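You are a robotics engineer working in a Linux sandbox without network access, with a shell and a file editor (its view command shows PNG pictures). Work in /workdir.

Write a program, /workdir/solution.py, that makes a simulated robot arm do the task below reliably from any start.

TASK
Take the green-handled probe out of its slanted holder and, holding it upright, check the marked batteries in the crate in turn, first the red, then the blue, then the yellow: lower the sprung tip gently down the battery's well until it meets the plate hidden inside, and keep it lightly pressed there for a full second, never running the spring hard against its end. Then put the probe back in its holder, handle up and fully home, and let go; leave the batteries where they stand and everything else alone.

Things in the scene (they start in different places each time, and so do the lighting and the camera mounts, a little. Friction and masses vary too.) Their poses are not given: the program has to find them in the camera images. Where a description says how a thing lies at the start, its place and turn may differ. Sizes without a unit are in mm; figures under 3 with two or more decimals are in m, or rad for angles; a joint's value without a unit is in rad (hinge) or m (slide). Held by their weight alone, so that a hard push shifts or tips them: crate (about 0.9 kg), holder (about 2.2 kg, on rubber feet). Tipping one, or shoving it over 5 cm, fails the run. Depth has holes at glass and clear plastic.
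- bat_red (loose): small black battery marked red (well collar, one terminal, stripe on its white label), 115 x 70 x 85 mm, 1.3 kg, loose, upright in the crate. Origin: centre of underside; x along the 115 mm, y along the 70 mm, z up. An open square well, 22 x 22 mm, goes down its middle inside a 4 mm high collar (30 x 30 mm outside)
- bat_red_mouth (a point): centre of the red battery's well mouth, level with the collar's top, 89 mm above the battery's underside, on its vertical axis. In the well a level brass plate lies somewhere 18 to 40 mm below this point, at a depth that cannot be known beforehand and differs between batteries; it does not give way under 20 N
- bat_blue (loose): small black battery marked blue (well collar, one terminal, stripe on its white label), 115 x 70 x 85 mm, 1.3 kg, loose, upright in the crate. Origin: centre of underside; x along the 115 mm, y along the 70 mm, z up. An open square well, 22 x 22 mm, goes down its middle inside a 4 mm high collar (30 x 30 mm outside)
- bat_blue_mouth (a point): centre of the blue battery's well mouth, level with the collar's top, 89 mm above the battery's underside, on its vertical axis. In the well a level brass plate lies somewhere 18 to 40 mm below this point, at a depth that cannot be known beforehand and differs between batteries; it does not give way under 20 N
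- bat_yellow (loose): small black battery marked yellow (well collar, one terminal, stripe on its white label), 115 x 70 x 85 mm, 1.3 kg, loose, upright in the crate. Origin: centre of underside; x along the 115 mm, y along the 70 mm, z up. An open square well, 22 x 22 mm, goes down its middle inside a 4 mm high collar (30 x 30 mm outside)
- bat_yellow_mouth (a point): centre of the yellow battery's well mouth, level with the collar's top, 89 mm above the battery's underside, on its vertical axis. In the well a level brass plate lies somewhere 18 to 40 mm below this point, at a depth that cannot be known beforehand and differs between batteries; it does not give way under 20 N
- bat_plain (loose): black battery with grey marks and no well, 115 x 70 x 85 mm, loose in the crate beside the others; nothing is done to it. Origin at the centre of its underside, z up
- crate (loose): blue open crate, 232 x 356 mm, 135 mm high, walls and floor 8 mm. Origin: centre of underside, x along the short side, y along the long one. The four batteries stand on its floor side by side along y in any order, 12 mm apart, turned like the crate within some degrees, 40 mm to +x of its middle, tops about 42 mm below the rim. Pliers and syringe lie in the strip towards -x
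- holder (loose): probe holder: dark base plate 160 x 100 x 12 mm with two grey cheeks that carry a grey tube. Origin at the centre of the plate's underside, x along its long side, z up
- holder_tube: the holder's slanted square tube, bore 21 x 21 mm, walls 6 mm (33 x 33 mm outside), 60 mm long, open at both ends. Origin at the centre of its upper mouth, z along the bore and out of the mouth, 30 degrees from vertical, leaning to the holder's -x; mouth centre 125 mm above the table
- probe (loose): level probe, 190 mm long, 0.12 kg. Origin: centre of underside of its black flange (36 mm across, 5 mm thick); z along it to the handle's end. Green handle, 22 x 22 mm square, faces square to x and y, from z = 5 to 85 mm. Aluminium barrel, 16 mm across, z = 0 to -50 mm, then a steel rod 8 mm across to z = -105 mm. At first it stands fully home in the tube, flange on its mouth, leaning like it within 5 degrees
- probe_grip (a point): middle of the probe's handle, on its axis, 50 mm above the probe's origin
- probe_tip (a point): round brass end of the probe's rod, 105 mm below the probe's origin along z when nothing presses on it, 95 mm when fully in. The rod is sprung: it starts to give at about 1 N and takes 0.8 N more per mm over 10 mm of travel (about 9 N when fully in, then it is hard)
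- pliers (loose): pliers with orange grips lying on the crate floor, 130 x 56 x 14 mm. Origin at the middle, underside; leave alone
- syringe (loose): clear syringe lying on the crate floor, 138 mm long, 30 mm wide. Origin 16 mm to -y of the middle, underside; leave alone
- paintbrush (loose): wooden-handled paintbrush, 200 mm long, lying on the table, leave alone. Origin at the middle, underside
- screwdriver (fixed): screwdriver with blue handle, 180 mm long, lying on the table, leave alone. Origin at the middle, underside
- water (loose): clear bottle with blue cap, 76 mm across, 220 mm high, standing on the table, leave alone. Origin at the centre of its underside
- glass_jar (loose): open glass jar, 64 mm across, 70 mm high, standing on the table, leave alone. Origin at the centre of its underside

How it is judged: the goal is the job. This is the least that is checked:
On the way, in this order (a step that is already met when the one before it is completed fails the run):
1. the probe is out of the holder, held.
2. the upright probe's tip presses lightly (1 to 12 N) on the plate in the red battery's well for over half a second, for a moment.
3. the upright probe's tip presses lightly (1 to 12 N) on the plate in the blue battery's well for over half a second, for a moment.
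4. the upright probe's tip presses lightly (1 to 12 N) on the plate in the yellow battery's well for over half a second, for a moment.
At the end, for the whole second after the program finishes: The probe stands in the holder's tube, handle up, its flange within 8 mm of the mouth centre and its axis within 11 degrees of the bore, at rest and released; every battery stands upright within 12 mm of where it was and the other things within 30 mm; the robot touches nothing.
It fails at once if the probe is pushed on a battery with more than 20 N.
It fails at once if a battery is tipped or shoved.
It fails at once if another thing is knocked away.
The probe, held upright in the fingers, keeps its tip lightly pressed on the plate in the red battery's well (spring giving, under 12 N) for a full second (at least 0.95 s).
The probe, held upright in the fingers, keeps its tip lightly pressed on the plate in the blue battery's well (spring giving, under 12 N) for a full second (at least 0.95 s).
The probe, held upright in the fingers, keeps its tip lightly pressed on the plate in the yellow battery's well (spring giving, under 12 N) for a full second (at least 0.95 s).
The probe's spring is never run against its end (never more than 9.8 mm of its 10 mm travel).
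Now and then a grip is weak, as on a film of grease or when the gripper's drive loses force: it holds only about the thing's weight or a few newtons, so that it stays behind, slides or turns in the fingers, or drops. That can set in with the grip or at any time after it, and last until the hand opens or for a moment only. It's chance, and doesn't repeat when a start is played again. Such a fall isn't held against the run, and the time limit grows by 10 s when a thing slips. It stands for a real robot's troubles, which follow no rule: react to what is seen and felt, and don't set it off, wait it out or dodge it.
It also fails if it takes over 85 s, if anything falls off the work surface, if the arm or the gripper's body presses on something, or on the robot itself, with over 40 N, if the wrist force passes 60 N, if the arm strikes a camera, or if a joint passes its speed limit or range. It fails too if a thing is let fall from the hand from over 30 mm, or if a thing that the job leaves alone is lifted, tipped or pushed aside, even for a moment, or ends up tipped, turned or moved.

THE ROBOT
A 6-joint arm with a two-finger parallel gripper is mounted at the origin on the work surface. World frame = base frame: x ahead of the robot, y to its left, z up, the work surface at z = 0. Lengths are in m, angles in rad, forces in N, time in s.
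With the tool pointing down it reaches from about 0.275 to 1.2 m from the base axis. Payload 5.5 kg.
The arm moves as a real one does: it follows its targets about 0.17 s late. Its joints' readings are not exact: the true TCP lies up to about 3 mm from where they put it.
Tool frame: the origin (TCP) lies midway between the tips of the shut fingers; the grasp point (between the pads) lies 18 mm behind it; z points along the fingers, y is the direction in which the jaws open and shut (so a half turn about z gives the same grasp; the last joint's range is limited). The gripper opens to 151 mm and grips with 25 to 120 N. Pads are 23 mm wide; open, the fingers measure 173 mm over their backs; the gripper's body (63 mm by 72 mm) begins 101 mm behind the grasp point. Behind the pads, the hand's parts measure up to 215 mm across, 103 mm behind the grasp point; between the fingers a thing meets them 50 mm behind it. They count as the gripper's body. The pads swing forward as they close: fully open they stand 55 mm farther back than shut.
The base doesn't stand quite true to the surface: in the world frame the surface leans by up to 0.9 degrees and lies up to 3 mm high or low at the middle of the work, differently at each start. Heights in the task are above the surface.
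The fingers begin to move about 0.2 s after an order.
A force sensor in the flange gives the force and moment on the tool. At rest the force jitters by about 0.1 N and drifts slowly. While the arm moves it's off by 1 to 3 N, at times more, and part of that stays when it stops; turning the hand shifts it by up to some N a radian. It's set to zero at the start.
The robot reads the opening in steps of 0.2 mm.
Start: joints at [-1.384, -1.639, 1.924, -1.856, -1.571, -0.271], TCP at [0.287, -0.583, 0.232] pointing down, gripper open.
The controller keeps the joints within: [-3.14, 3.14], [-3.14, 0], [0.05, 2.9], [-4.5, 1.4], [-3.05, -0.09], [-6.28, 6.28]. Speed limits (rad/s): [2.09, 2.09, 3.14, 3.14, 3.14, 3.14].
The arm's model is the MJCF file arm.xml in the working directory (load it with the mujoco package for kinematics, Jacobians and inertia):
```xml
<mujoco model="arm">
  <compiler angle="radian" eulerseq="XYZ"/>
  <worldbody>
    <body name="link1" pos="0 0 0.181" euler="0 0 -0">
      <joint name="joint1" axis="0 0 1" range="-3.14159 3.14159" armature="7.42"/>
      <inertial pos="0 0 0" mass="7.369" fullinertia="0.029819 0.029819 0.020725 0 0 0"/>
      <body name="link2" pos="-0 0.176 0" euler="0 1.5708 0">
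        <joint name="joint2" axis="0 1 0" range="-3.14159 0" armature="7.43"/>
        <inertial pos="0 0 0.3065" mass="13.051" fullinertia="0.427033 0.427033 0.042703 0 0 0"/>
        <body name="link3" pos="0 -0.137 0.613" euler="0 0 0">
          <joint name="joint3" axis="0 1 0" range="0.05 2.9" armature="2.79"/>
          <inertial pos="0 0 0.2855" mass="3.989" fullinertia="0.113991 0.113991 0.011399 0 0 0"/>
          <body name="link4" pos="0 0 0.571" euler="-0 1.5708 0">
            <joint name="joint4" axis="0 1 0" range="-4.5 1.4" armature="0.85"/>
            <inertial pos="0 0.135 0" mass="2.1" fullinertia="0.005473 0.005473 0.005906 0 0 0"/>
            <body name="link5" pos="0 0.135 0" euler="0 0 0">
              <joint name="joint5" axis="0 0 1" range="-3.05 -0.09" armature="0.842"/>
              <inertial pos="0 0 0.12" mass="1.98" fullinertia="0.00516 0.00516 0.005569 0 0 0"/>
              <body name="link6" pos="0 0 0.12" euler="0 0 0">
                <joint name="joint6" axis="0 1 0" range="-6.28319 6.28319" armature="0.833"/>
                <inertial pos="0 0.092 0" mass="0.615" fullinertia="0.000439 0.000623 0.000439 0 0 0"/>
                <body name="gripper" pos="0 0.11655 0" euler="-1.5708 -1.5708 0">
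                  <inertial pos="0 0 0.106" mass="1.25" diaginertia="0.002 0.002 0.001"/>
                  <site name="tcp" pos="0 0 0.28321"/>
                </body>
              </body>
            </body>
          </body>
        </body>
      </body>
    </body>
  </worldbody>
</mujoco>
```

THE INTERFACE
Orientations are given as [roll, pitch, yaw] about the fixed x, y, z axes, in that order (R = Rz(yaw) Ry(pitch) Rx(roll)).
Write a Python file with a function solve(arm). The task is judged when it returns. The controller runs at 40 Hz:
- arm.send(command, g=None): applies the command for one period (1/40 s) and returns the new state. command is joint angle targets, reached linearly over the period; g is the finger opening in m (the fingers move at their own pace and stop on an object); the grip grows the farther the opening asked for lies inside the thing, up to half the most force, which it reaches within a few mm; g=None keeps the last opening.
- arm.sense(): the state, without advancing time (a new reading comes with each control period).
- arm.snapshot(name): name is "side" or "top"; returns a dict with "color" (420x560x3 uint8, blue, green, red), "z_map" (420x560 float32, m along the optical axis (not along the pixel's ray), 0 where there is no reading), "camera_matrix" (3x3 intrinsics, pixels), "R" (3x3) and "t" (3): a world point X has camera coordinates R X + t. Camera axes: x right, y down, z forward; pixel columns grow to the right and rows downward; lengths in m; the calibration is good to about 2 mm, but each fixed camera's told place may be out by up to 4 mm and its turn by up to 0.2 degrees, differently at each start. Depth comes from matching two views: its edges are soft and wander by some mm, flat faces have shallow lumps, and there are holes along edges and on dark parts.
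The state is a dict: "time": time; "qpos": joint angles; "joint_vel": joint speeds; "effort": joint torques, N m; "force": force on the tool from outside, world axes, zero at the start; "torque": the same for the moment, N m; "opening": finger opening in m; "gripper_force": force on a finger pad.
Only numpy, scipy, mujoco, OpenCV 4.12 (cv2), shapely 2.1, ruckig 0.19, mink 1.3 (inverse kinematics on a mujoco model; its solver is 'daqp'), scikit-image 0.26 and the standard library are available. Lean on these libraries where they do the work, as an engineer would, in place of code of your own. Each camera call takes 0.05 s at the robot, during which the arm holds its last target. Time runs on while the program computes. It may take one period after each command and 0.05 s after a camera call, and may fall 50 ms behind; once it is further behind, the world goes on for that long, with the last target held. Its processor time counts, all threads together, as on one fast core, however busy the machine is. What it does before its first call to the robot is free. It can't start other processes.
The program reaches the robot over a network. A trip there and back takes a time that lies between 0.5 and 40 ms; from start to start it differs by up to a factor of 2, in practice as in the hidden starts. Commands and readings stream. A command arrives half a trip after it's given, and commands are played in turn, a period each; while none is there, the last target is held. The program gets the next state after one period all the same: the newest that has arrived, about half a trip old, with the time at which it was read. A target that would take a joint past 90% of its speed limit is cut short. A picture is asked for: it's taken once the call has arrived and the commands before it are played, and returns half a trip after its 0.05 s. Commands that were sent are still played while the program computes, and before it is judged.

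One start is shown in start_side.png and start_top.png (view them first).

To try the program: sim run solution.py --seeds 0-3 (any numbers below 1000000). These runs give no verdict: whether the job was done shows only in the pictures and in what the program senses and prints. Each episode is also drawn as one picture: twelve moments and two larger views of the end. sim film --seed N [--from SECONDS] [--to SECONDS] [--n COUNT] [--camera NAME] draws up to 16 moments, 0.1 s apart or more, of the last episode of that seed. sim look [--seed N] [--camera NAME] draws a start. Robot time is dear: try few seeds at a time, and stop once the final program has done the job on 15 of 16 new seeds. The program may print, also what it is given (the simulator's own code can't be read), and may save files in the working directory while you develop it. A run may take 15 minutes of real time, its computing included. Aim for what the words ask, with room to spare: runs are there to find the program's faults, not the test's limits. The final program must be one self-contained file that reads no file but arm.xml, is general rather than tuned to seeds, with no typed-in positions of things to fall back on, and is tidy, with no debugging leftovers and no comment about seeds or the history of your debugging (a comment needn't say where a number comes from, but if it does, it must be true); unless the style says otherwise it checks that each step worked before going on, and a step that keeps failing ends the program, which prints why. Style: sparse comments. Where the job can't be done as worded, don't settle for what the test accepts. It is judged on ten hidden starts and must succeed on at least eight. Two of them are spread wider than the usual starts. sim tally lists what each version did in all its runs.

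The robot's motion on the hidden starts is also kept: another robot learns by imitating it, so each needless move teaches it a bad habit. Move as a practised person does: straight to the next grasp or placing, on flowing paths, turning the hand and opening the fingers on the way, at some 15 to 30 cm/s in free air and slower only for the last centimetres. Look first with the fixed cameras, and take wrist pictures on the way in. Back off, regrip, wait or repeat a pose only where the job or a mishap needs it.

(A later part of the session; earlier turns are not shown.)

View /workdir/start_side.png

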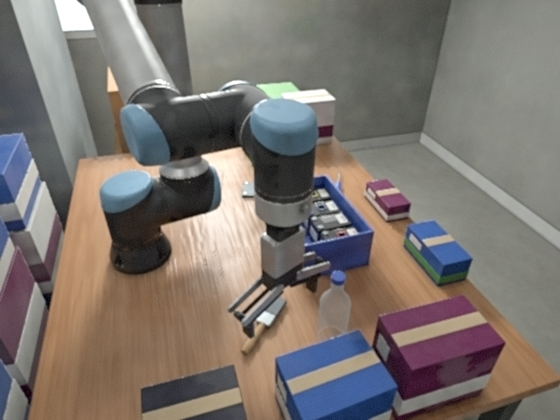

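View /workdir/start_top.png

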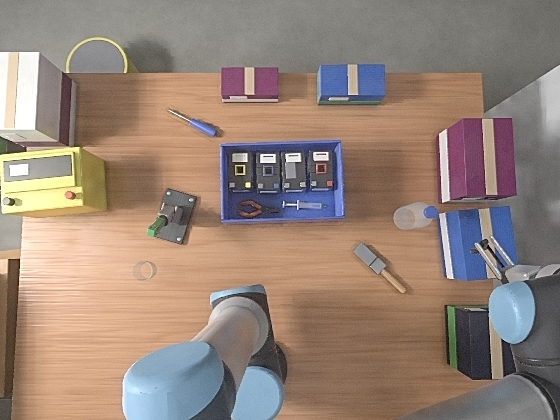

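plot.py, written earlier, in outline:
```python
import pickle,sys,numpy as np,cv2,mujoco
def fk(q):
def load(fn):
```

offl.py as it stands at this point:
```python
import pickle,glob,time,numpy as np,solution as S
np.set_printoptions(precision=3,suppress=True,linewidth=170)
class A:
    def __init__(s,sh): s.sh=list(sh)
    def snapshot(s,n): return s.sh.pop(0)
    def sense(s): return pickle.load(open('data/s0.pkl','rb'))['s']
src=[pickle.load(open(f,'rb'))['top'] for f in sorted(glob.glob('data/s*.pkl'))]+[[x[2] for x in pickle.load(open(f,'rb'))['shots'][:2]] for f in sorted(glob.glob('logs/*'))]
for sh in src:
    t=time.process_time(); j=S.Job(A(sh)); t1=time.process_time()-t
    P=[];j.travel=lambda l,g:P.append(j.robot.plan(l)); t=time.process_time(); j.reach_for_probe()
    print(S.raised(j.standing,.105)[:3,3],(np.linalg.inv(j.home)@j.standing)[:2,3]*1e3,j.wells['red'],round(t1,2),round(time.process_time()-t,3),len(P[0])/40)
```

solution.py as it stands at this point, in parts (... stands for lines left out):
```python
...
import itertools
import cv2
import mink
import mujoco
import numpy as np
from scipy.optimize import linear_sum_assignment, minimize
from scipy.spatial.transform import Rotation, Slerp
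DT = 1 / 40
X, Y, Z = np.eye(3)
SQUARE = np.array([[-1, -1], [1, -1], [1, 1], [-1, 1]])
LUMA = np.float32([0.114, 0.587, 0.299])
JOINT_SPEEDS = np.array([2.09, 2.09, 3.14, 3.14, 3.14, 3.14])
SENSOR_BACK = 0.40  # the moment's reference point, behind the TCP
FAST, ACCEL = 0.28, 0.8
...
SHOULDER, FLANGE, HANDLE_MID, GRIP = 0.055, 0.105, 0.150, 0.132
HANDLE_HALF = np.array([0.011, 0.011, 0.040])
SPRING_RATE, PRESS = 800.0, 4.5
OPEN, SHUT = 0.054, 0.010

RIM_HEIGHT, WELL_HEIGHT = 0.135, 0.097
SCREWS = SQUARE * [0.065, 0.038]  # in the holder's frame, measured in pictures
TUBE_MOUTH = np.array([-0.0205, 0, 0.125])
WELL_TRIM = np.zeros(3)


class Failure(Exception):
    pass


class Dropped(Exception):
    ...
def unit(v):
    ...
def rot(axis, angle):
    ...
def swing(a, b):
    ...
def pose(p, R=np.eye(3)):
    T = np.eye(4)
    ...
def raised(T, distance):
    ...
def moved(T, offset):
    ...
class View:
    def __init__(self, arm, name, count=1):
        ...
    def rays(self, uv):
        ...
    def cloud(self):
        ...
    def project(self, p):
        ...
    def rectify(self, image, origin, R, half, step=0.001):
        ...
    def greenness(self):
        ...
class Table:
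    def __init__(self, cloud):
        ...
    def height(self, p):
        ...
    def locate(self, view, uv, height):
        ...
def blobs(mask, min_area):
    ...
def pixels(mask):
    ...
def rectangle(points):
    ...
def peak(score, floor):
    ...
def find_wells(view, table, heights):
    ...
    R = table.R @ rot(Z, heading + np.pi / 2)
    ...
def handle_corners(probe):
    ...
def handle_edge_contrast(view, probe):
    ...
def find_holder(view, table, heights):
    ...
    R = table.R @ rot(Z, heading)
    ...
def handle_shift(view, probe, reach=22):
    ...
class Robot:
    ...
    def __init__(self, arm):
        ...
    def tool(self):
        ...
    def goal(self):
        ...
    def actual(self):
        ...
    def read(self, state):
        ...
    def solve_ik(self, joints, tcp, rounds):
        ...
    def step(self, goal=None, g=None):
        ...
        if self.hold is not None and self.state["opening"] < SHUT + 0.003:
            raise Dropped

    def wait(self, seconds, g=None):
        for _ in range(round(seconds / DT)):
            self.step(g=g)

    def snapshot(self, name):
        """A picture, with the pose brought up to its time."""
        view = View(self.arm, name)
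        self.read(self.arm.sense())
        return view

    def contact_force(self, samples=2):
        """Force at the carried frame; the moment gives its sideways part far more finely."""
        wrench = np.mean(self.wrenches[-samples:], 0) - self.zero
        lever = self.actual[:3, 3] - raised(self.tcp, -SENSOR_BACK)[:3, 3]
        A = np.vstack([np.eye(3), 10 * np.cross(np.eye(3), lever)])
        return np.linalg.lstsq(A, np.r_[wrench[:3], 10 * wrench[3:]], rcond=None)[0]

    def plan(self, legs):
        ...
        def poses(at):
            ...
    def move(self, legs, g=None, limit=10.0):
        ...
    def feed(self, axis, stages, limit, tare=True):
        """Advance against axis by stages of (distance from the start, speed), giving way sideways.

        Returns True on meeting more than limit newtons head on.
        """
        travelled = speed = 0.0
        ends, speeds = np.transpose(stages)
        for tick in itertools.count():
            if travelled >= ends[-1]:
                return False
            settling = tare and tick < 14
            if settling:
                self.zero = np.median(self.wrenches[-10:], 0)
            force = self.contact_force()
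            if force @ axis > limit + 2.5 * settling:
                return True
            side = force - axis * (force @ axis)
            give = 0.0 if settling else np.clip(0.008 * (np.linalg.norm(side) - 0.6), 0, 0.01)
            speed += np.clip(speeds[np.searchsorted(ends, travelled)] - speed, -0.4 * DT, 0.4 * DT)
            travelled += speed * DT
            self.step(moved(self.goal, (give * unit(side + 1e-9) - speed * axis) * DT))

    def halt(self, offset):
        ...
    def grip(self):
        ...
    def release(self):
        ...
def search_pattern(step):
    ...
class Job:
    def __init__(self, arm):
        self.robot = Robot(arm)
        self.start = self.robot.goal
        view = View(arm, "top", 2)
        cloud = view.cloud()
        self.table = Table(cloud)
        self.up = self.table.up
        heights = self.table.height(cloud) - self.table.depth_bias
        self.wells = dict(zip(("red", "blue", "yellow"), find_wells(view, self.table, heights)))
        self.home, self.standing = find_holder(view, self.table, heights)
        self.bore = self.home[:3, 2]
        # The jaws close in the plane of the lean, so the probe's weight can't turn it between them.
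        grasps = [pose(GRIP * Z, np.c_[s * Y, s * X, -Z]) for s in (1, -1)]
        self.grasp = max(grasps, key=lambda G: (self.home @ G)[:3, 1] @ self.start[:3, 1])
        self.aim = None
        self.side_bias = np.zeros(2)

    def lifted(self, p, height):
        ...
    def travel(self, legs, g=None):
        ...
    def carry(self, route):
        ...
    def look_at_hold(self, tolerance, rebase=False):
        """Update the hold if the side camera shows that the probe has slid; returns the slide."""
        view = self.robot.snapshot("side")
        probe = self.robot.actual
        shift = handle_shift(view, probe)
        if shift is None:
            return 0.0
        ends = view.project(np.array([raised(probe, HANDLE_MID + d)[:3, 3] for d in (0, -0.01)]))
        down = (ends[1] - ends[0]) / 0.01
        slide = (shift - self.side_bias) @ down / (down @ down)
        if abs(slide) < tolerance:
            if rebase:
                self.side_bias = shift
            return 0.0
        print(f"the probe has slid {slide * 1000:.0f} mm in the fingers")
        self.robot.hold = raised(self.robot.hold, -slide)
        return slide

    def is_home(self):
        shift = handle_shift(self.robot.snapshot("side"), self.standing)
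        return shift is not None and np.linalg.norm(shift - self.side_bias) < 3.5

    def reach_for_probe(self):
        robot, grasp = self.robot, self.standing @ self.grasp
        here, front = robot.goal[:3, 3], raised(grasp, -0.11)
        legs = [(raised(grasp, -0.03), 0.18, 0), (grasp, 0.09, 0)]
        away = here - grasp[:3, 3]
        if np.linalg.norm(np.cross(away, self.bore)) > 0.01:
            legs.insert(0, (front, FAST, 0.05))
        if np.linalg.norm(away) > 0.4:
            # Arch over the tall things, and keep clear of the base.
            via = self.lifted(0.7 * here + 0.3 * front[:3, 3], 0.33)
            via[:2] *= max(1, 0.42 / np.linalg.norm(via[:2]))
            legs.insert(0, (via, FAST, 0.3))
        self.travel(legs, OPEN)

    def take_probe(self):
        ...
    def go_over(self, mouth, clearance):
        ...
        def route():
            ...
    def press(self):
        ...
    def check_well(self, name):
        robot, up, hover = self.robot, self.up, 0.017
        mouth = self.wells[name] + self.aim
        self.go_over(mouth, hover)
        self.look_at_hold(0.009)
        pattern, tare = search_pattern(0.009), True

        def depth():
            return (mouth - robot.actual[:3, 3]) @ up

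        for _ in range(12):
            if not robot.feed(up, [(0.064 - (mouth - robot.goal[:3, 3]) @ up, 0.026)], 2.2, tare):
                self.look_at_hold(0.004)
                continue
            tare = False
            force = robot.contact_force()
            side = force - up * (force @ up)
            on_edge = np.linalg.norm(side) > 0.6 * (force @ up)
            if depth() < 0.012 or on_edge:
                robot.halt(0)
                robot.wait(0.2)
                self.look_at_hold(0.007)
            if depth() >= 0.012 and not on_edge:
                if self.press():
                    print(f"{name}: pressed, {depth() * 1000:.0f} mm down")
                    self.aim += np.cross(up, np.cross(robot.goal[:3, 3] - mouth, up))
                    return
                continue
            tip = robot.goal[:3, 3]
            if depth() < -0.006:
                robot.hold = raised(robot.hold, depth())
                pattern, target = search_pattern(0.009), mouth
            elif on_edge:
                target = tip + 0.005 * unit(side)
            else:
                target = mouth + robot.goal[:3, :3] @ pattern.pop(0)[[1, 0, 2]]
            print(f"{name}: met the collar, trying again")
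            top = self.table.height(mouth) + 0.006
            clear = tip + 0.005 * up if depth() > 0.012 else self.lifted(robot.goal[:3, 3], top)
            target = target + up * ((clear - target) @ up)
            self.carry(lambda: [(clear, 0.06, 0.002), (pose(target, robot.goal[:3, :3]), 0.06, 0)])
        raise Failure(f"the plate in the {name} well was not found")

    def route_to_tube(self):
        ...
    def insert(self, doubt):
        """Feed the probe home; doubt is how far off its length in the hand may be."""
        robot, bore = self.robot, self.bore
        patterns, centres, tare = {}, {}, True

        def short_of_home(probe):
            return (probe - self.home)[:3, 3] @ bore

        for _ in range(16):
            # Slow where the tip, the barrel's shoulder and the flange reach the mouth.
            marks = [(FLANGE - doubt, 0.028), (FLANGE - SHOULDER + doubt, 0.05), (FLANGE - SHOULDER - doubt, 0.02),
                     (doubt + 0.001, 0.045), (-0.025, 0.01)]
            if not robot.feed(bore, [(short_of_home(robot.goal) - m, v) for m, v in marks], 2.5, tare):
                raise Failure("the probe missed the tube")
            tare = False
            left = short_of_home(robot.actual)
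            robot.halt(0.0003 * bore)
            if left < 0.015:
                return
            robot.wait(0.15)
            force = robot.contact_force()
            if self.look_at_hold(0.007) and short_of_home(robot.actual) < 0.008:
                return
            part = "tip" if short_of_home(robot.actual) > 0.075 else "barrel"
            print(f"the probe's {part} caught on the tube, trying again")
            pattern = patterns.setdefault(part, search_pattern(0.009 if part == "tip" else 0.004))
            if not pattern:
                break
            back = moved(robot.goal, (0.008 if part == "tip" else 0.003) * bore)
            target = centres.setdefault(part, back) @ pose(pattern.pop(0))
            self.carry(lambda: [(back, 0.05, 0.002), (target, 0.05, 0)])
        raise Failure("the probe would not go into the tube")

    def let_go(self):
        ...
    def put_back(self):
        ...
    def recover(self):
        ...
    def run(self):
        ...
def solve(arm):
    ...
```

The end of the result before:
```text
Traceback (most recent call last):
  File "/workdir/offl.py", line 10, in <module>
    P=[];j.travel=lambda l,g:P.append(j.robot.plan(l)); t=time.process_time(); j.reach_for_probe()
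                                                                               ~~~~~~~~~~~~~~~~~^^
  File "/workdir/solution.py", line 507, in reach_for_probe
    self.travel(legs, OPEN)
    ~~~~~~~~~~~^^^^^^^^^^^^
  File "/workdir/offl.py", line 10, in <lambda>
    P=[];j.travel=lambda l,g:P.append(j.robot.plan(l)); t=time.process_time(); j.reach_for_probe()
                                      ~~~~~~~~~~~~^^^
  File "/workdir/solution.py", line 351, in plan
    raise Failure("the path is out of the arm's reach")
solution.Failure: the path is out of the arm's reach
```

```bash
cd /workdir; sed 's|raise Failure("the path is out of the arm.s reach")|print(tcp,q[-1],self.task.compute_error(self.trial)); raise Failure()|' solution.py > /tmp/solution.py; cp offl.py /tmp/; OMP_NUM_THREADS=1 python /tmp/offl.py 2>&1 | head
```

```text
[[ 0.209 -0.887  0.412  0.333]
 [-0.978 -0.191  0.085  0.07 ]
 [ 0.003 -0.42  -0.907  0.277]
 [ 0.     0.     0.     1.   ]] [-1.436 -2.926  2.308 -0.922 -1.132 -0.083] [-0.     0.004 -0.002 -0.006 -0.001  0.   ]
Traceback (most recent call last):
  File "/tmp/offl.py", line 10, in <module>
    P=[];j.travel=lambda l,g:P.append(j.robot.plan(l)); t=time.process_time(); j.reach_for_probe()
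                                                                               ~~~~~~~~~~~~~~~~~^^
  File "/tmp/solution.py", line 507, in reach_for_probe
    self.travel(legs, OPEN)
```

```bash
cd /workdir; python - <<'E'
s=open('solution.py').read()
a=s.index("        if np.linalg.norm(away) > 0.4:"); b=s.index("        self.travel(legs, OPEN)\n\n    def take_probe")
s=s[:a]+"        legs = self.arch(front) + legs\n"+s[b:]
s=s.replace("here, front = robot.goal[:3, 3], raised(grasp, -0.11)","front = raised(grasp, -0.11)").replace("away = here - grasp[:3, 3]","away = (robot.goal - grasp)[:3, 3]")
s=s.replace("    def reach_for_probe(self):",'''    def arch(self, end):
        """Legs towards a far pose that bow over tall things and keep the wrist off the base's axis."""
        start = self.robot.goal
        if np.linalg.norm((end - start)[:3, 3]) < 0.35:
            return []
        f = np.linspace(0, 1, 12)[1:-1, None]
        line = start[:3, 3] + f * (end - start)[:3, 3]
        line += 3 * f * (1 - f) * ((1 - f) * max(0.37 - start[2, 3], 0) + f * max(0.33 - end[2, 3], 0)) * Z
        wrist = -SENSOR_BACK * (start[:3, 2] + f ** 2 * (3 - 2 * f) * (end - start)[:3, 2])
        least = min(0.3, np.linalg.norm(raised(end, -SENSOR_BACK)[:2, 3]))
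        for bow in np.arange(0, 0.3, 0.01):
            points = line + 4 * f * (1 - f) * bow * X
            if np.linalg.norm((points + wrist)[:, :2], axis=1).min() > least:
                break
        return [(p, FAST, 0.1) for p in points]

    def reach_for_probe(self):''')
open('solution.py','w').write(s)
E
sed -i 's|len(P\[0\])/40)|len(P[0])/40,P[0][::25,0,3].round(2),P[0][::25,2,3].round(2))|' offl.py;  OMP_NUM_THREADS=1 python offl.py
```

```text
[0.417 0.321 0.128] [-2.208  0.961] [ 0.588 -0.189  0.096] 0.04 0.01 4.975 [0.29 0.37 0.48 0.55 0.55 0.49 0.39 0.38] [0.23 0.27 0.3  0.32 0.31 0.29 0.26 0.19]
[0.346 0.305 0.125] [-3.     1.173] [ 0.669 -0.154  0.093] 0.05 0.009 5.125 [0.29 0.37 0.48 0.55 0.55 0.47 0.36 0.3  0.33] [0.23 0.26 0.3  0.32 0.32 0.29 0.26 0.22 0.15]
[0.524 0.202 0.127] [-0.483  0.514] [ 0.657 -0.268  0.095] 0.05 0.008 4.225 [0.29 0.34 0.4  0.44 0.46 0.46 0.5 ] [0.23 0.28 0.32 0.32 0.3  0.26 0.18]
[0.507 0.281 0.125] [-1.224 -0.176] [ 0.493 -0.175  0.097] 0.03 0.008 4.5 [0.29 0.33 0.39 0.43 0.45 0.45 0.46 0.49] [0.23 0.27 0.31 0.32 0.3  0.27 0.21 0.15]
[0.447 0.336 0.124] [-1.311  0.418] [0.55  0.118 0.097] 0.04 0.009 4.7 [0.29 0.33 0.39 0.42 0.43 0.42 0.39 0.43] [0.23 0.27 0.31 0.32 0.31 0.28 0.24 0.16]
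[0.378 0.299 0.126] [-3.     0.928] [0.673 0.071 0.096] 0.04 0.008 4.725 [0.29 0.35 0.42 0.46 0.45 0.39 0.32 0.36] [0.23 0.27 0.31 0.32 0.31 0.28 0.24 0.17]
[0.548 0.212 0.123] [-1.459  0.581] [ 0.58  -0.086  0.096] 0.03 0.008 4.225 [0.29 0.33 0.39 0.43 0.46 0.48 0.52] [0.23 0.28 0.32 0.32 0.3  0.25 0.17]
[0.506 0.208 0.127] [-1.388 -0.948] [ 0.483 -0.224  0.095] 0.04 0.008 4.225 [0.29 0.35 0.44 0.49 0.49 0.45 0.48] [0.23 0.27 0.31 0.32 0.3  0.25 0.18]
[0.346 0.305 0.125] [-3.     1.173] [ 0.669 -0.154  0.093] 0.03 0.011 5.125 [0.29 0.37 0.48 0.55 0.55 0.47 0.36 0.3  0.33] [0.23 0.26 0.3  0.32 0.32 0.29 0.26 0.22 0.15]
[0.539 0.321 0.122] [-1.664 -0.281] [0.606 0.043 0.096] 0.03 0.008 4.475 [0.29 0.33 0.38 0.42 0.45 0.47 0.49 0.53] [0.23 0.27 0.31 0.32 0.3  0.27 0.21 0.15]
[0.507 0.281 0.125] [-1.224 -0.176] [ 0.493 -0.175  0.097] 0.03 0.008 4.5 [0.29 0.33 0.39 0.43 0.45 0.45 0.46 0.49] [0.23 0.27 0.31 0.32 0.3  0.27 0.21 0.15]
[0.447 0.336 0.124] [-1.311  0.418] [0.55  0.118 0.097] 0.04 0.009 4.7 [0.29 0.33 0.39 0.42 0.43 0.42 0.39 0.43] [0.23 0.27 0.31 0.32 0.31 0.28 0.24 0.16]
[0.506 0.208 0.127] [-1.388 -0.948] [ 0.483 -0.224  0.095] 0.04 0.008 4.225 [0.29 0.35 0.44 0.49 0.49 0.45 0.48] [0.23 0.27 0.31 0.32 0.3  0.25 0.18]
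[0.378 0.299 0.126] [-3.     0.928] [0.673 0.071 0.096] 0.03 0.009 4.725 [0.29 0.35 0.42 0.46 0.45 0.39 0.32 0.36] [0.23 0.27 0.31 0.32 0.31 0.28 0.24 0.17]
[0.417 0.321 0.128] [-2.208  0.961] [ 0.588 -0.189  0.096] 0.03 0.009 4.975 [0.29 0.37 0.48 0.55 0.55 0.49 0.39 0.38] [0.23 0.27 0.3  0.32 0.31 0.29 0.26 0.19]
[0.548 0.212 0.123] [-1.459  0.581] [ 0.58  -0.086  0.096] 0.03 0.008 4.225 [0.29 0.33 0.39 0.43 0.46 0.48 0.52] [0.23 0.28 0.32 0.32 0.3  0.25 0.17]
[0.524 0.202 0.127] [-0.483  0.514] [ 0.657 -0.268  0.095] 0.03 0.008 4.225 [0.29 0.34 0.4  0.44 0.46 0.46 0.5 ] [0.23 0.28 0.32 0.32 0.3  0.26 0.18]
[0.564 0.322 0.126] [-0.864 -0.487] [ 0.673 -0.102  0.094] 0.03 0.008 4.5 [0.29 0.32 0.37 0.41 0.45 0.48 0.51 0.55] [0.23 0.28 0.31 0.32 0.31 0.27 0.22 0.15]
[0.515 0.156 0.124] [-1.509  2.065] [ 0.563 -0.047  0.097] 0.03 0.007 4.175 [0.29 0.36 0.45 0.5  0.5  0.46 0.49] [0.23 0.27 0.31 0.32 0.29 0.25 0.17]
```

```bash
cd /workdir; sed -i 's|least = min(0.3, |least = min(0.27, |; s|points = line + 4 \* f \* (1 - f) \* bow \* X|points = line + 6 * f ** 2 * (1 - f) * bow * X|' solution.py; OMP_NUM_THREADS=1 python offl.py | head -3; mkdir -p old; mv logs/* old/; cat solution.py harness.txt walls.txt > dev.py; sim run dev.py --seeds 0-3
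```

```text
[0.417 0.321 0.128] [-2.208  0.961] [ 0.588 -0.189  0.096] 0.04 0.008 4.575 [0.29 0.31 0.35 0.41 0.44 0.41 0.36 0.4 ] [0.23 0.28 0.31 0.32 0.31 0.27 0.23 0.16]
[0.346 0.305 0.125] [-3.     1.173] [ 0.669 -0.154  0.093] 0.03 0.008 4.7 [0.29 0.3  0.35 0.41 0.43 0.38 0.29 0.32] [0.23 0.28 0.31 0.32 0.31 0.27 0.24 0.16]
[0.524 0.202 0.127] [-0.483  0.514] [ 0.657 -0.268  0.095] 0.04 0.007 4.25 [0.29 0.31 0.35 0.4  0.43 0.45 0.49] [0.23 0.28 0.32 0.32 0.3  0.26 0.18]
seed 0: ran (52.93 s)
  peaks (forces smoothed over 0.04 s; joint_speed as a share of its limit): {'wrist_N': 26.62, 'joint_speed': 0.56}
  printed:
    walls [ 2.664 12.146 11.768  3.256] centre [-4.741  4.256] at [ 0.584 -0.189] aim [-3.856 -0.621  0.   ] yaw 9.0
    red: pressed, 22 mm down
    walls [ 2.346 12.477 12.101  3.316] centre [-5.065  4.392] at [ 0.593 -0.11 ] aim [-3.873 -0.684 -0.001] yaw 9.0
    blue: pressed, 17 mm down
    walls [ 2.976 10.296 13.319  1.814] centre [-3.66   5.753] at [ 0.546 -0.347] aim [-3.849 -0.684 -0.001] yaw 9.0
    yellow: pressed, 25 mm down
    the probe has slid -6 mm in the fingers
    done: three wells checked, probe home
    logs/455327_2.pkl
seed 1: ran (50.88 s, 0.05 s of it while the program computed)
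  peaks (forces smoothed over 0.04 s; joint_speed as a share of its limit): {'wrist_N': 39.75, 'joint_speed': 0.56}
  printed:
    walls [ 2.897 11.557  9.462  5.355] centre [-4.33   2.053] at [ 0.67  -0.154] aim [ 1.136 -0.069 -0.016] yaw -4.0
    red: pressed, 14 mm down
    the probe has slid -13 mm in the fingers
    the probe has slid 12 mm in the fingers
    walls [ 3.238 11.523  9.624  5.403] centre [-4.143  2.111] at [ 0.681 -0.075] aim [ 1.1   -0.101 -0.016] yaw -4.0
    blue: pressed, 12 mm down
    the probe has slid -13 mm in the fingers
    walls [ 3.543 10.716  9.39   5.639] centre [-3.586  1.875] at [0.7   0.004] aim [ 1.237 -0.211 -0.018] yaw -4.0
    yellow: pressed, 16 mm down
    the probe has slid 5 mm in the fingers
    done: three wells checked, probe home
    logs/261147_1.pkl
seed 2: ran (51.71 s, 0.07 s of it while the program computed)
  peaks (forces smoothed over 0.04 s; joint_speed as a share of its limit): {'wrist_N': 27.08, 'joint_speed': 0.56}
  printed:
    walls [ 5.102 10.105 11.26   4.242] centre [-2.502  3.509] at [ 0.652 -0.266] aim [-4.726  1.52  -0.011] yaw -18.0
    red: pressed, 23 mm down
    walls [ 5.432  9.564 10.422  4.809] centre [-2.066  2.806] at [ 0.68  -0.189] aim [-4.747  1.56  -0.01 ] yaw -18.0
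    blue: pressed, 36 mm down
    walls [ 5.402  9.583 11.269  4.266] centre [-2.091  3.502] at [ 0.696 -0.11 ] aim [-4.795  1.57  -0.011] yaw -18.0
    yellow: pressed, 28 mm down
    the probe has slid -5 mm in the fingers
    done: three wells checked, probe home
    logs/565235_0.pkl
seed 3: ran (52.33 s, 0.05 s of it while the program computed)
  peaks (forces smoothed over 0.04 s; joint_speed as a share of its limit): {'wrist_N': 30.6, 'joint_speed': 0.55}
  printed:
    the probe has slid 7 mm in the fingers
    the probe has slid -6 mm in the fingers
    the probe has slid 7 mm in the fingers
    the probe has slid -8 mm in the fingers
    the probe has slid 7 mm in the fingers
    the probe has slid -6 mm in the fingers
    the probe has slid 8 mm in the fingers
    the probe has slid -8 mm in the fingers
    the probe has slid 8 mm in the fingers
    the probe has slid -6 mm in the fingers
    stopped: the probe keeps slipping
    logs/304970_3.pkl
seed 0 drawn, picture: /workdir/pics/film_23_0.png
seed 1 drawn, picture: /workdir/pics/film_23_1.png
seed 2 drawn, picture: /workdir/pics/film_23_2.png
seed 3 drawn, picture: /workdir/pics/film_23_3.png
4 run
```

```bash
cd /workdir; python plot.py logs/304970_3.pkl 3 16; cp a.png c.png; python plot.py logs/261147_1.pkl 40 60; cat > tm.py <<'E'
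from plot import *
import solution as S
class A:
    def __init__(s,x): s.x=x
    def snapshot(s,n): return s.x
for fn in sys.argv[1:]:
    L=load(fn); print(fn)
    for n,i,s in L['shots'][2:]:
        if n!='side' or i>=len(L['T']): continue
        v=S.View(A(s),n);o=[]
        for j in(i-1,i):
            p,R=L['P'][j],L['R'][j];pr=S.pose(p+.132*R[:,2],R*[1,-1,-1]);o.append(S.handle_shift(v,pr))
        print(L['T'][i-2:i+2].round(3),(np.linalg.norm(L['P'][i]-L['P'][i-1])*1e3).round(1),*[x if x is None else x.round(1) for x in o])
E
python tm.py logs/261147_1.pkl logs/304970_3.pkl
```

View /workdir/c.png

View /workdir/a.png

```text
logs/261147_1.pkl
[6.208 6.233 6.342 6.367] 0.2 [2.7 2. ] [2.7 2. ]
[7.417 7.442 7.55  7.575] 8.3 [2.3 1.3] [3.7 3. ]
[10.5   10.525 10.642 10.667] 8.2 [3.  2.7] [3.3 0.3]
[21.092 21.117 21.225 21.25 ] 6.2 [3. 1.] [ 3.3 -0.7]
[22.975 23.    23.108 23.133] 0.7 [2.3 2.3] [2.3 2.3]
[32.008 32.033 32.15  32.175] 6.2 [3.  0.7] [ 3.  -0.7]
[45.125 45.15  45.258 45.283] 7.0 [3.3 2.7] [2.3 1. ]
logs/304970_3.pkl
[6.    6.025 6.133 6.158] 0.6 [0.7 1.3] [0.7 1.3]
[7.208 7.233 7.342 7.367] 8.0 [0.7 1.7] [2.  3.7]
[7.717 7.742 7.85  7.875] 6.3 [1.3 2.7] [0.3 1.3]
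[13.05  13.075 13.183 13.208] 8.3 [11.  16.7] [12.3 18.7]
[15.433 15.458 15.567 15.592] 0.0 [0.7 1.3] [0.7 1.7]
[16.642 16.667 16.775 16.8  ] 7.9 [0.7 1.7] [2.  3.3]
[17.15  17.175 17.283 17.308] 6.3 [1.3 2.7] [0.3 1. ]
[22.408 22.433 22.542 22.567] 8.3 [11.  16.7] [12.3 18.7]
[24.792 24.817 24.925 24.95 ] 0.1 [0.7 1.3] [0.7 1.3]
[26.    26.025 26.133 26.158] 7.9 [0.7 1.7] [2.  3.3]
[26.508 26.533 26.642 26.667] 6.3 [1.3 2.7] [0.7 1.7]
[31.842 31.867 31.975 32.   ] 8.3 [11.3 17. ] [12.3 18.7]
[34.225 34.25  34.358 34.383] 0.1 [0.7 1.3] [0.7 1.3]
[35.433 35.458 35.567 35.592] 7.8 [0.7 1.7] [2.  3.7]
[35.942 35.967 36.075 36.1  ] 5.8 [1.3 2.7] [0.7 1.3]
[41.325 41.35  41.458 41.483] 8.3 [11.  16.3] [12.3 18.3]
[43.708 43.733 43.842 43.867] 0.1 [0.7 1.3] [0.7 1.3]
[44.917 44.942 45.05  45.075] 7.9 [0.7 1.7] [2.  3.7]
[45.425 45.45  45.558 45.583] 5.9 [1.3 2.7] [0.7 1.7]
```

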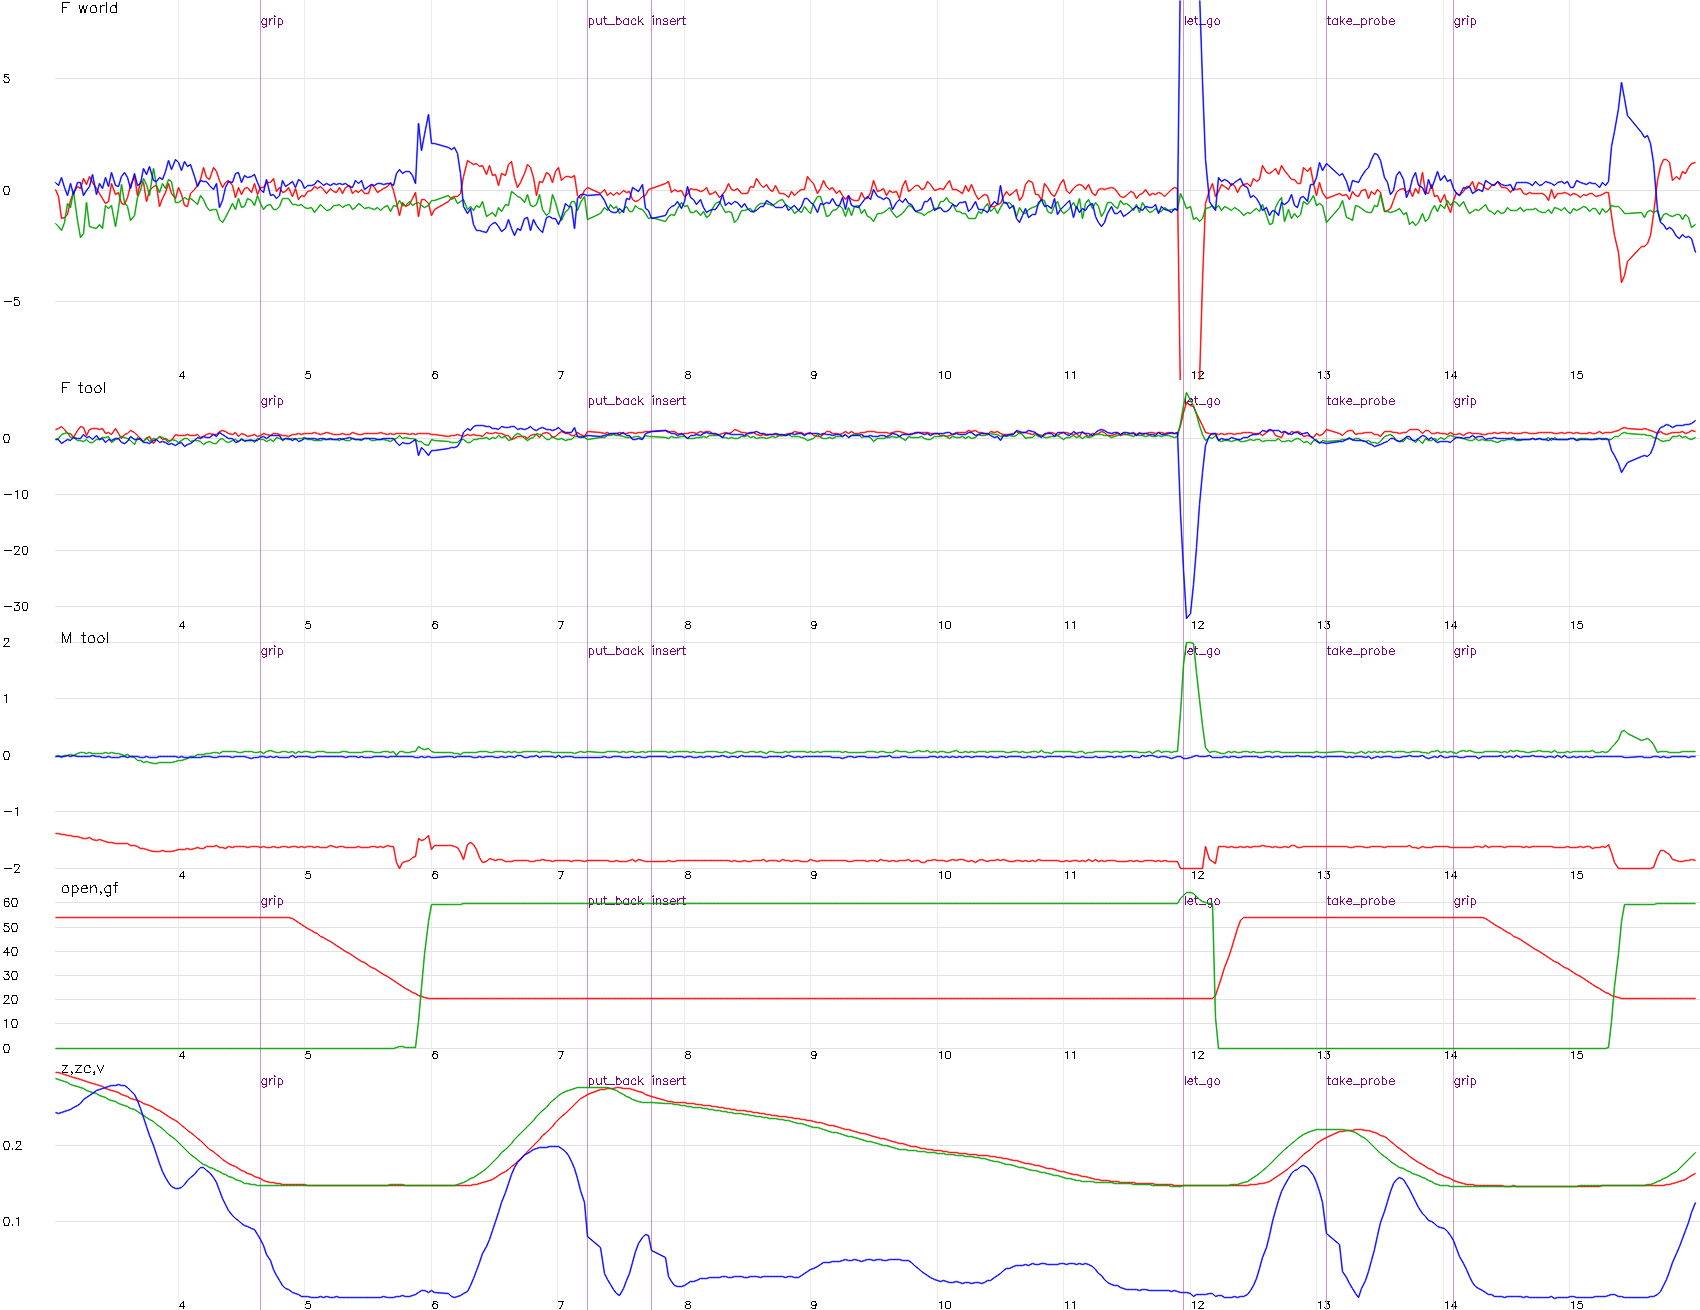

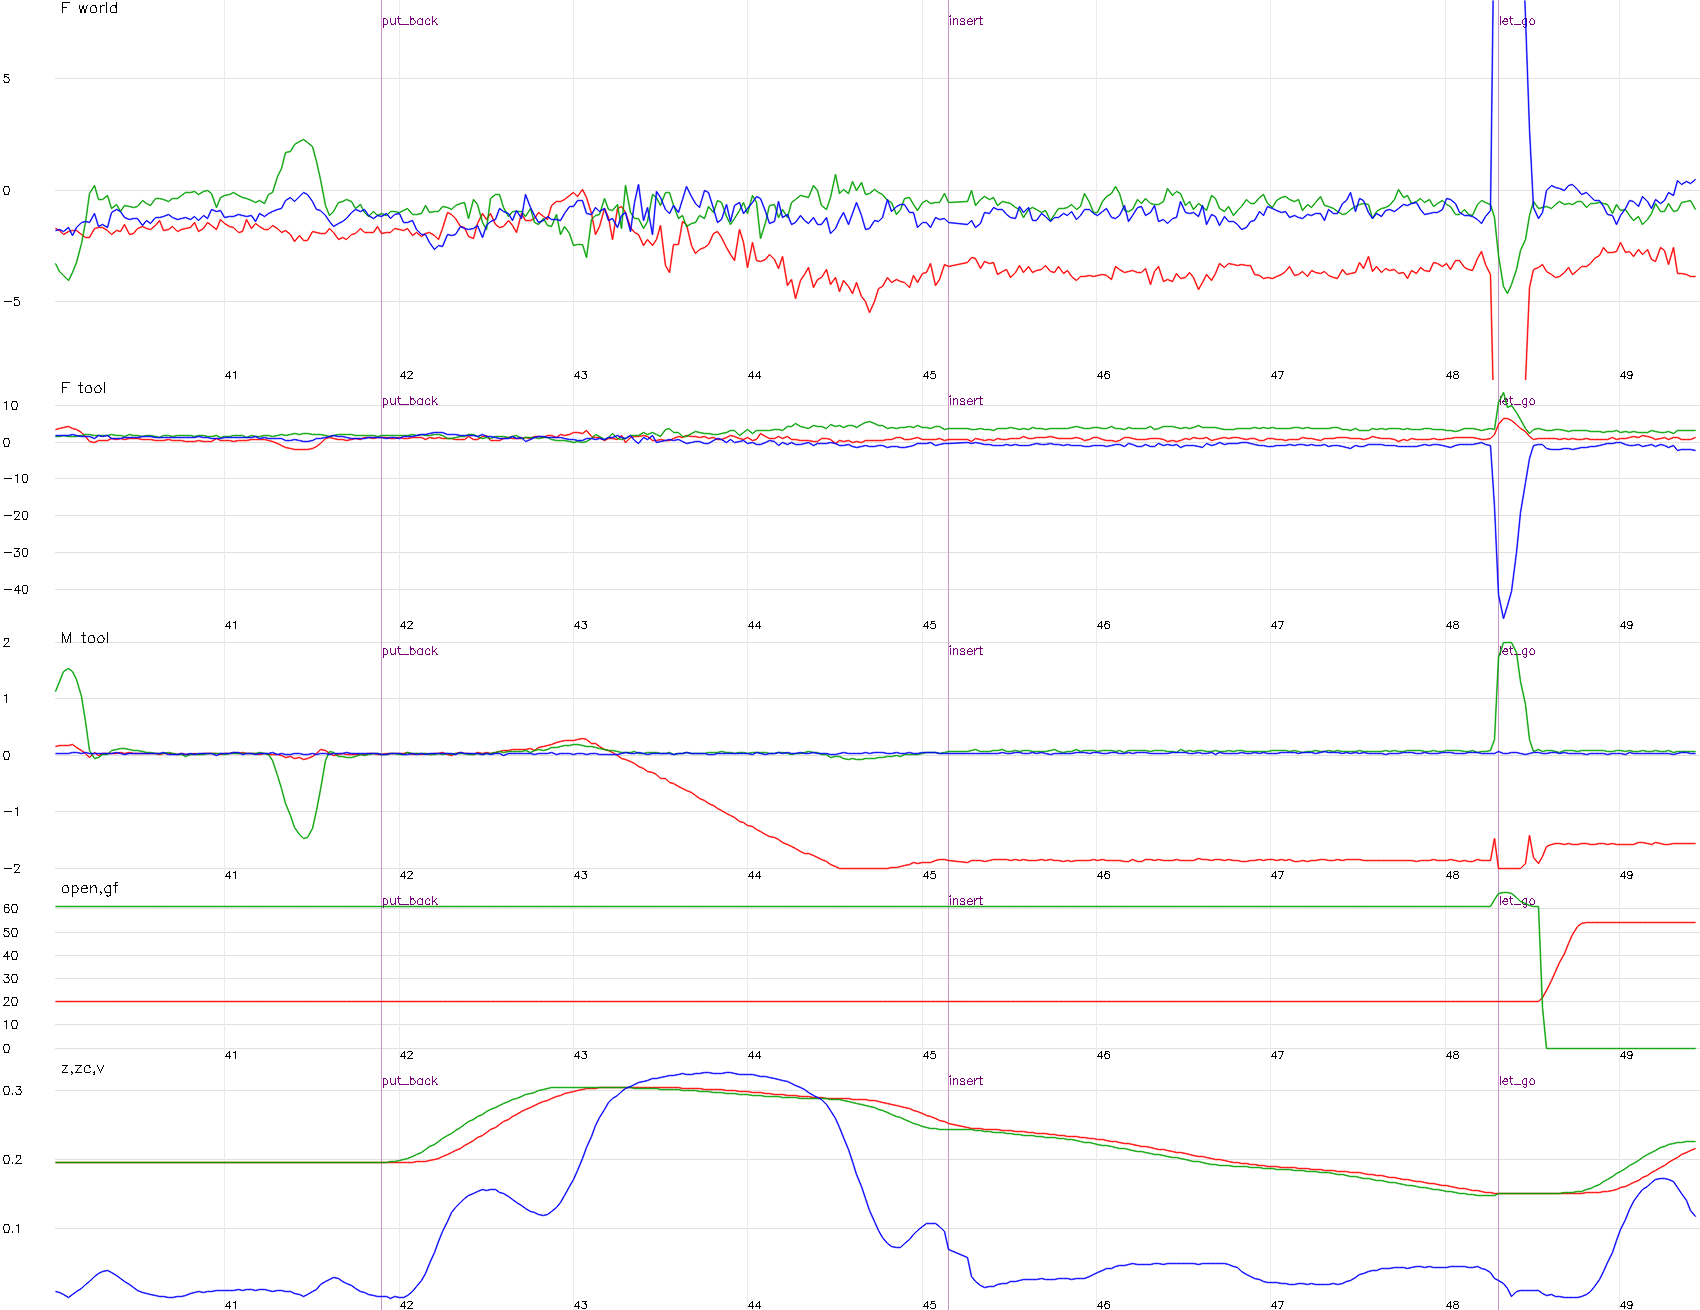

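```bash
cd /workdir; python - <<'E'
s=open('solution.py').read()
a=s.index("    def snapshot(self, name):"); b=s.index("    def contact_force")
s=s[:a]+s[b:]
s=s.replace('self.robot.snapshot("side")','View(self.arm, "side")').replace('robot.snapshot("side")','View(self.arm, "side")').replace("        self.robot = Robot(arm)\n","        self.arm, self.robot = arm, Robot(arm)\n")
s=s.replace('''        """Advance against axis by stages of (distance from the start, speed), giving way sideways.''','''        """Advance against axis by stages of (distance from the start, speed, opening), giving way sideways.''')
s=s.replace("ends, speeds = np.transpose(stages)","ends, speeds, openings = zip(*stages)")
s=s.replace('''            speed += np.clip(speeds[np.searchsorted(ends, travelled)] - speed, -0.4 * DT, 0.4 * DT)''','''            stage = np.searchsorted(ends, travelled)
            speed += np.clip(speeds[stage] - speed, -0.4 * DT, 0.4 * DT)''').replace("- speed * axis) * DT))","- speed * axis) * DT), openings[stage])")
s=s.replace("@ up, 0.026)]","@ up, 0.026, None)]")
a=s.index("        for _ in range(16):\n            # Slow where"); b=s.index("            robot.wait(0.15)\n")
s=s[:a]+'''        # Slow where tip, shoulder and flange reach the mouth. An eased grip slides before a knock gets hard.
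        eased = robot.state["opening"] + 0.0011
        marks = [(FLANGE - doubt, 0.028, None), (FLANGE - SHOULDER + doubt, 0.06, eased),
                 (FLANGE - SHOULDER - doubt, 0.025, eased), (doubt + 0.002, 0.06, eased), (0.001, 0.012, eased)]
        for _ in range(16):
            if not robot.feed(bore, [(short_of_home(robot.goal) - m, v, g) for m, v, g in marks], 2.5, tare):
                return
            tare = False
            robot.halt(0.0005 * bore)
            if short_of_home(robot.actual) < 0.015:
                return
'''+s[b:]
s=s.replace("            force = robot.contact_force()\n            if self.look_at_hold(0.007) and","            if self.look_at_hold(0.007) and")
s=s.replace("WELL_TRIM = np.zeros(3)","WELL_TRIM = np.array([-0.003, 0.003, 0])")
open('solution.py','w').write(s)
E
cat > drop.txt <<'E'
_cw=Job.check_well
def _c(self,name):
    _cw(self,name)
    if name=='red':
        Job.press=_press
        rng=np.random.default_rng(int(abs(_W.shots[0][2]['t'][0])*1e7)); t0=_W.t-_W.t_grip+rng.uniform(.3,2.6); print('drop at',t0+_W.t_grip)
        _W.fault=lambda s,t,g: .03 if t0<t<t0+.5 else g
Job.check_well=_c
E
mv logs/* old/; cat solution.py harness.txt walls.txt drop.txt > dev.py; sim run dev.py --seeds 3-8
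```

```text
seed 3: ran (39.78 s)
  peaks (forces smoothed over 0.04 s; joint_speed as a share of its limit): {'wrist_N': 31.76, 'joint_speed': 0.56}
  printed:
    walls [9.503 5.231 7.018 7.428] centre [ 2.136 -0.205] at [ 0.488 -0.171] aim [-5.134  3.517 -0.03 ] yaw -14.0
    red: pressed, 33 mm down
    drop at 22.148284381195094
    the probe has slid 11 mm in the fingers
    blue: pressed, 20 mm down
    yellow: pressed, 26 mm down
    the probe has slid 10 mm in the fingers
    the probe's barrel caught on the tube, trying again
    the probe's barrel caught on the tube, trying again
    the probe's barrel caught on the tube, trying again
    done: three wells checked, probe home
    logs/304970_2.pkl
seed 4: stopped at 34.39 s: the force at the wrist passed 60 N (34.39 s)
  peaks (forces smoothed over 0.04 s; joint_speed as a share of its limit): {'wrist_N': 61.23, 'joint_speed': 0.56}
  printed:
    walls [7.896 7.316 7.149 8.343] centre [ 0.29  -0.597] at [0.548 0.121] aim [-2.13   2.796 -0.008] yaw -13.0
    red: pressed, 30 mm down
    drop at 21.83352884453463
    the probe has slid 26 mm in the fingers
    blue: pressed, 38 mm down
    yellow: pressed, 40 mm down
    logs/340679_3.pkl
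seed 5: ran (25.37 s)
  peaks (forces smoothed over 0.04 s; joint_speed as a share of its limit): {'wrist_N': 3.61, 'joint_speed': 0.55}
  printed:
    walls [8.292 6.098 8.797 6.025] centre [1.097 1.386] at [0.67  0.074] aim [-2.847  2.95  -0.001] yaw -19.0
    red: pressed, 22 mm down
    drop at 19.95702497922215
    the probe is neither in the fingers nor known to be home
    stopped: stub
    logs/393124_0.pkl
seed 6: ran (37.27 s)
  peaks (forces smoothed over 0.04 s; joint_speed as a share of its limit): {'wrist_N': 5.42, 'joint_speed': 0.55}
  printed:
    walls [7.046 7.846 7.495 7.998] centre [-0.4   -0.251] at [ 0.578 -0.083] aim [-1.385  2.811 -0.017] yaw -7.0
    red: pressed, 11 mm down
    drop at 20.941253424050156
    the probe has slid 12 mm in the fingers
    blue: pressed, 34 mm down
    yellow: pressed, 45 mm down
    the probe has slid -4 mm in the fingers
    done: three wells checked, probe home
    logs/557581_1.pkl
seed 7: ran (24.77 s)
  peaks (forces smoothed over 0.04 s; joint_speed as a share of its limit): {'wrist_N': 6.2, 'joint_speed': 0.46}
  printed:
    the probe has slid 10 mm in the fingers
    walls [9.72  6.638 8.089 8.547] centre [ 1.541 -0.229] at [ 0.481 -0.221] aim [-2.764  3.054  0.003] yaw 13.0
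    red: pressed, 29 mm down
    drop at 19.86616241228045
    the probe is neither in the fingers nor known to be home
    stopped: stub
    logs/361041_4.pkl
seed 8: ran (25.02 s)
  peaks (forces smoothed over 0.04 s; joint_speed as a share of its limit): {'wrist_N': 3.62, 'joint_speed': 0.55}
  printed:
    walls [10.857  4.524  8.922  6.937] centre [3.166 0.992] at [ 0.558 -0.044] aim [-5.516  3.178  0.015] yaw -4.0
    red: pressed, 18 mm down
    drop at 19.819333392086325
    the probe has slid 71 mm in the fingers
    the probe is neither in the fingers nor known to be home
    stopped: stub
    logs/674553_5.pkl
seed 3 drawn, picture: /workdir/pics/film_29_3.png
seed 4 drawn, picture: /workdir/pics/film_29_4.png
seed 5 drawn, picture: /workdir/pics/film_29_5.png
seed 6 drawn, picture: /workdir/pics/film_29_6.png
seed 7 drawn, picture: /workdir/pics/film_29_7.png
seed 8 drawn, picture: /workdir/pics/film_29_8.png
6 run
```

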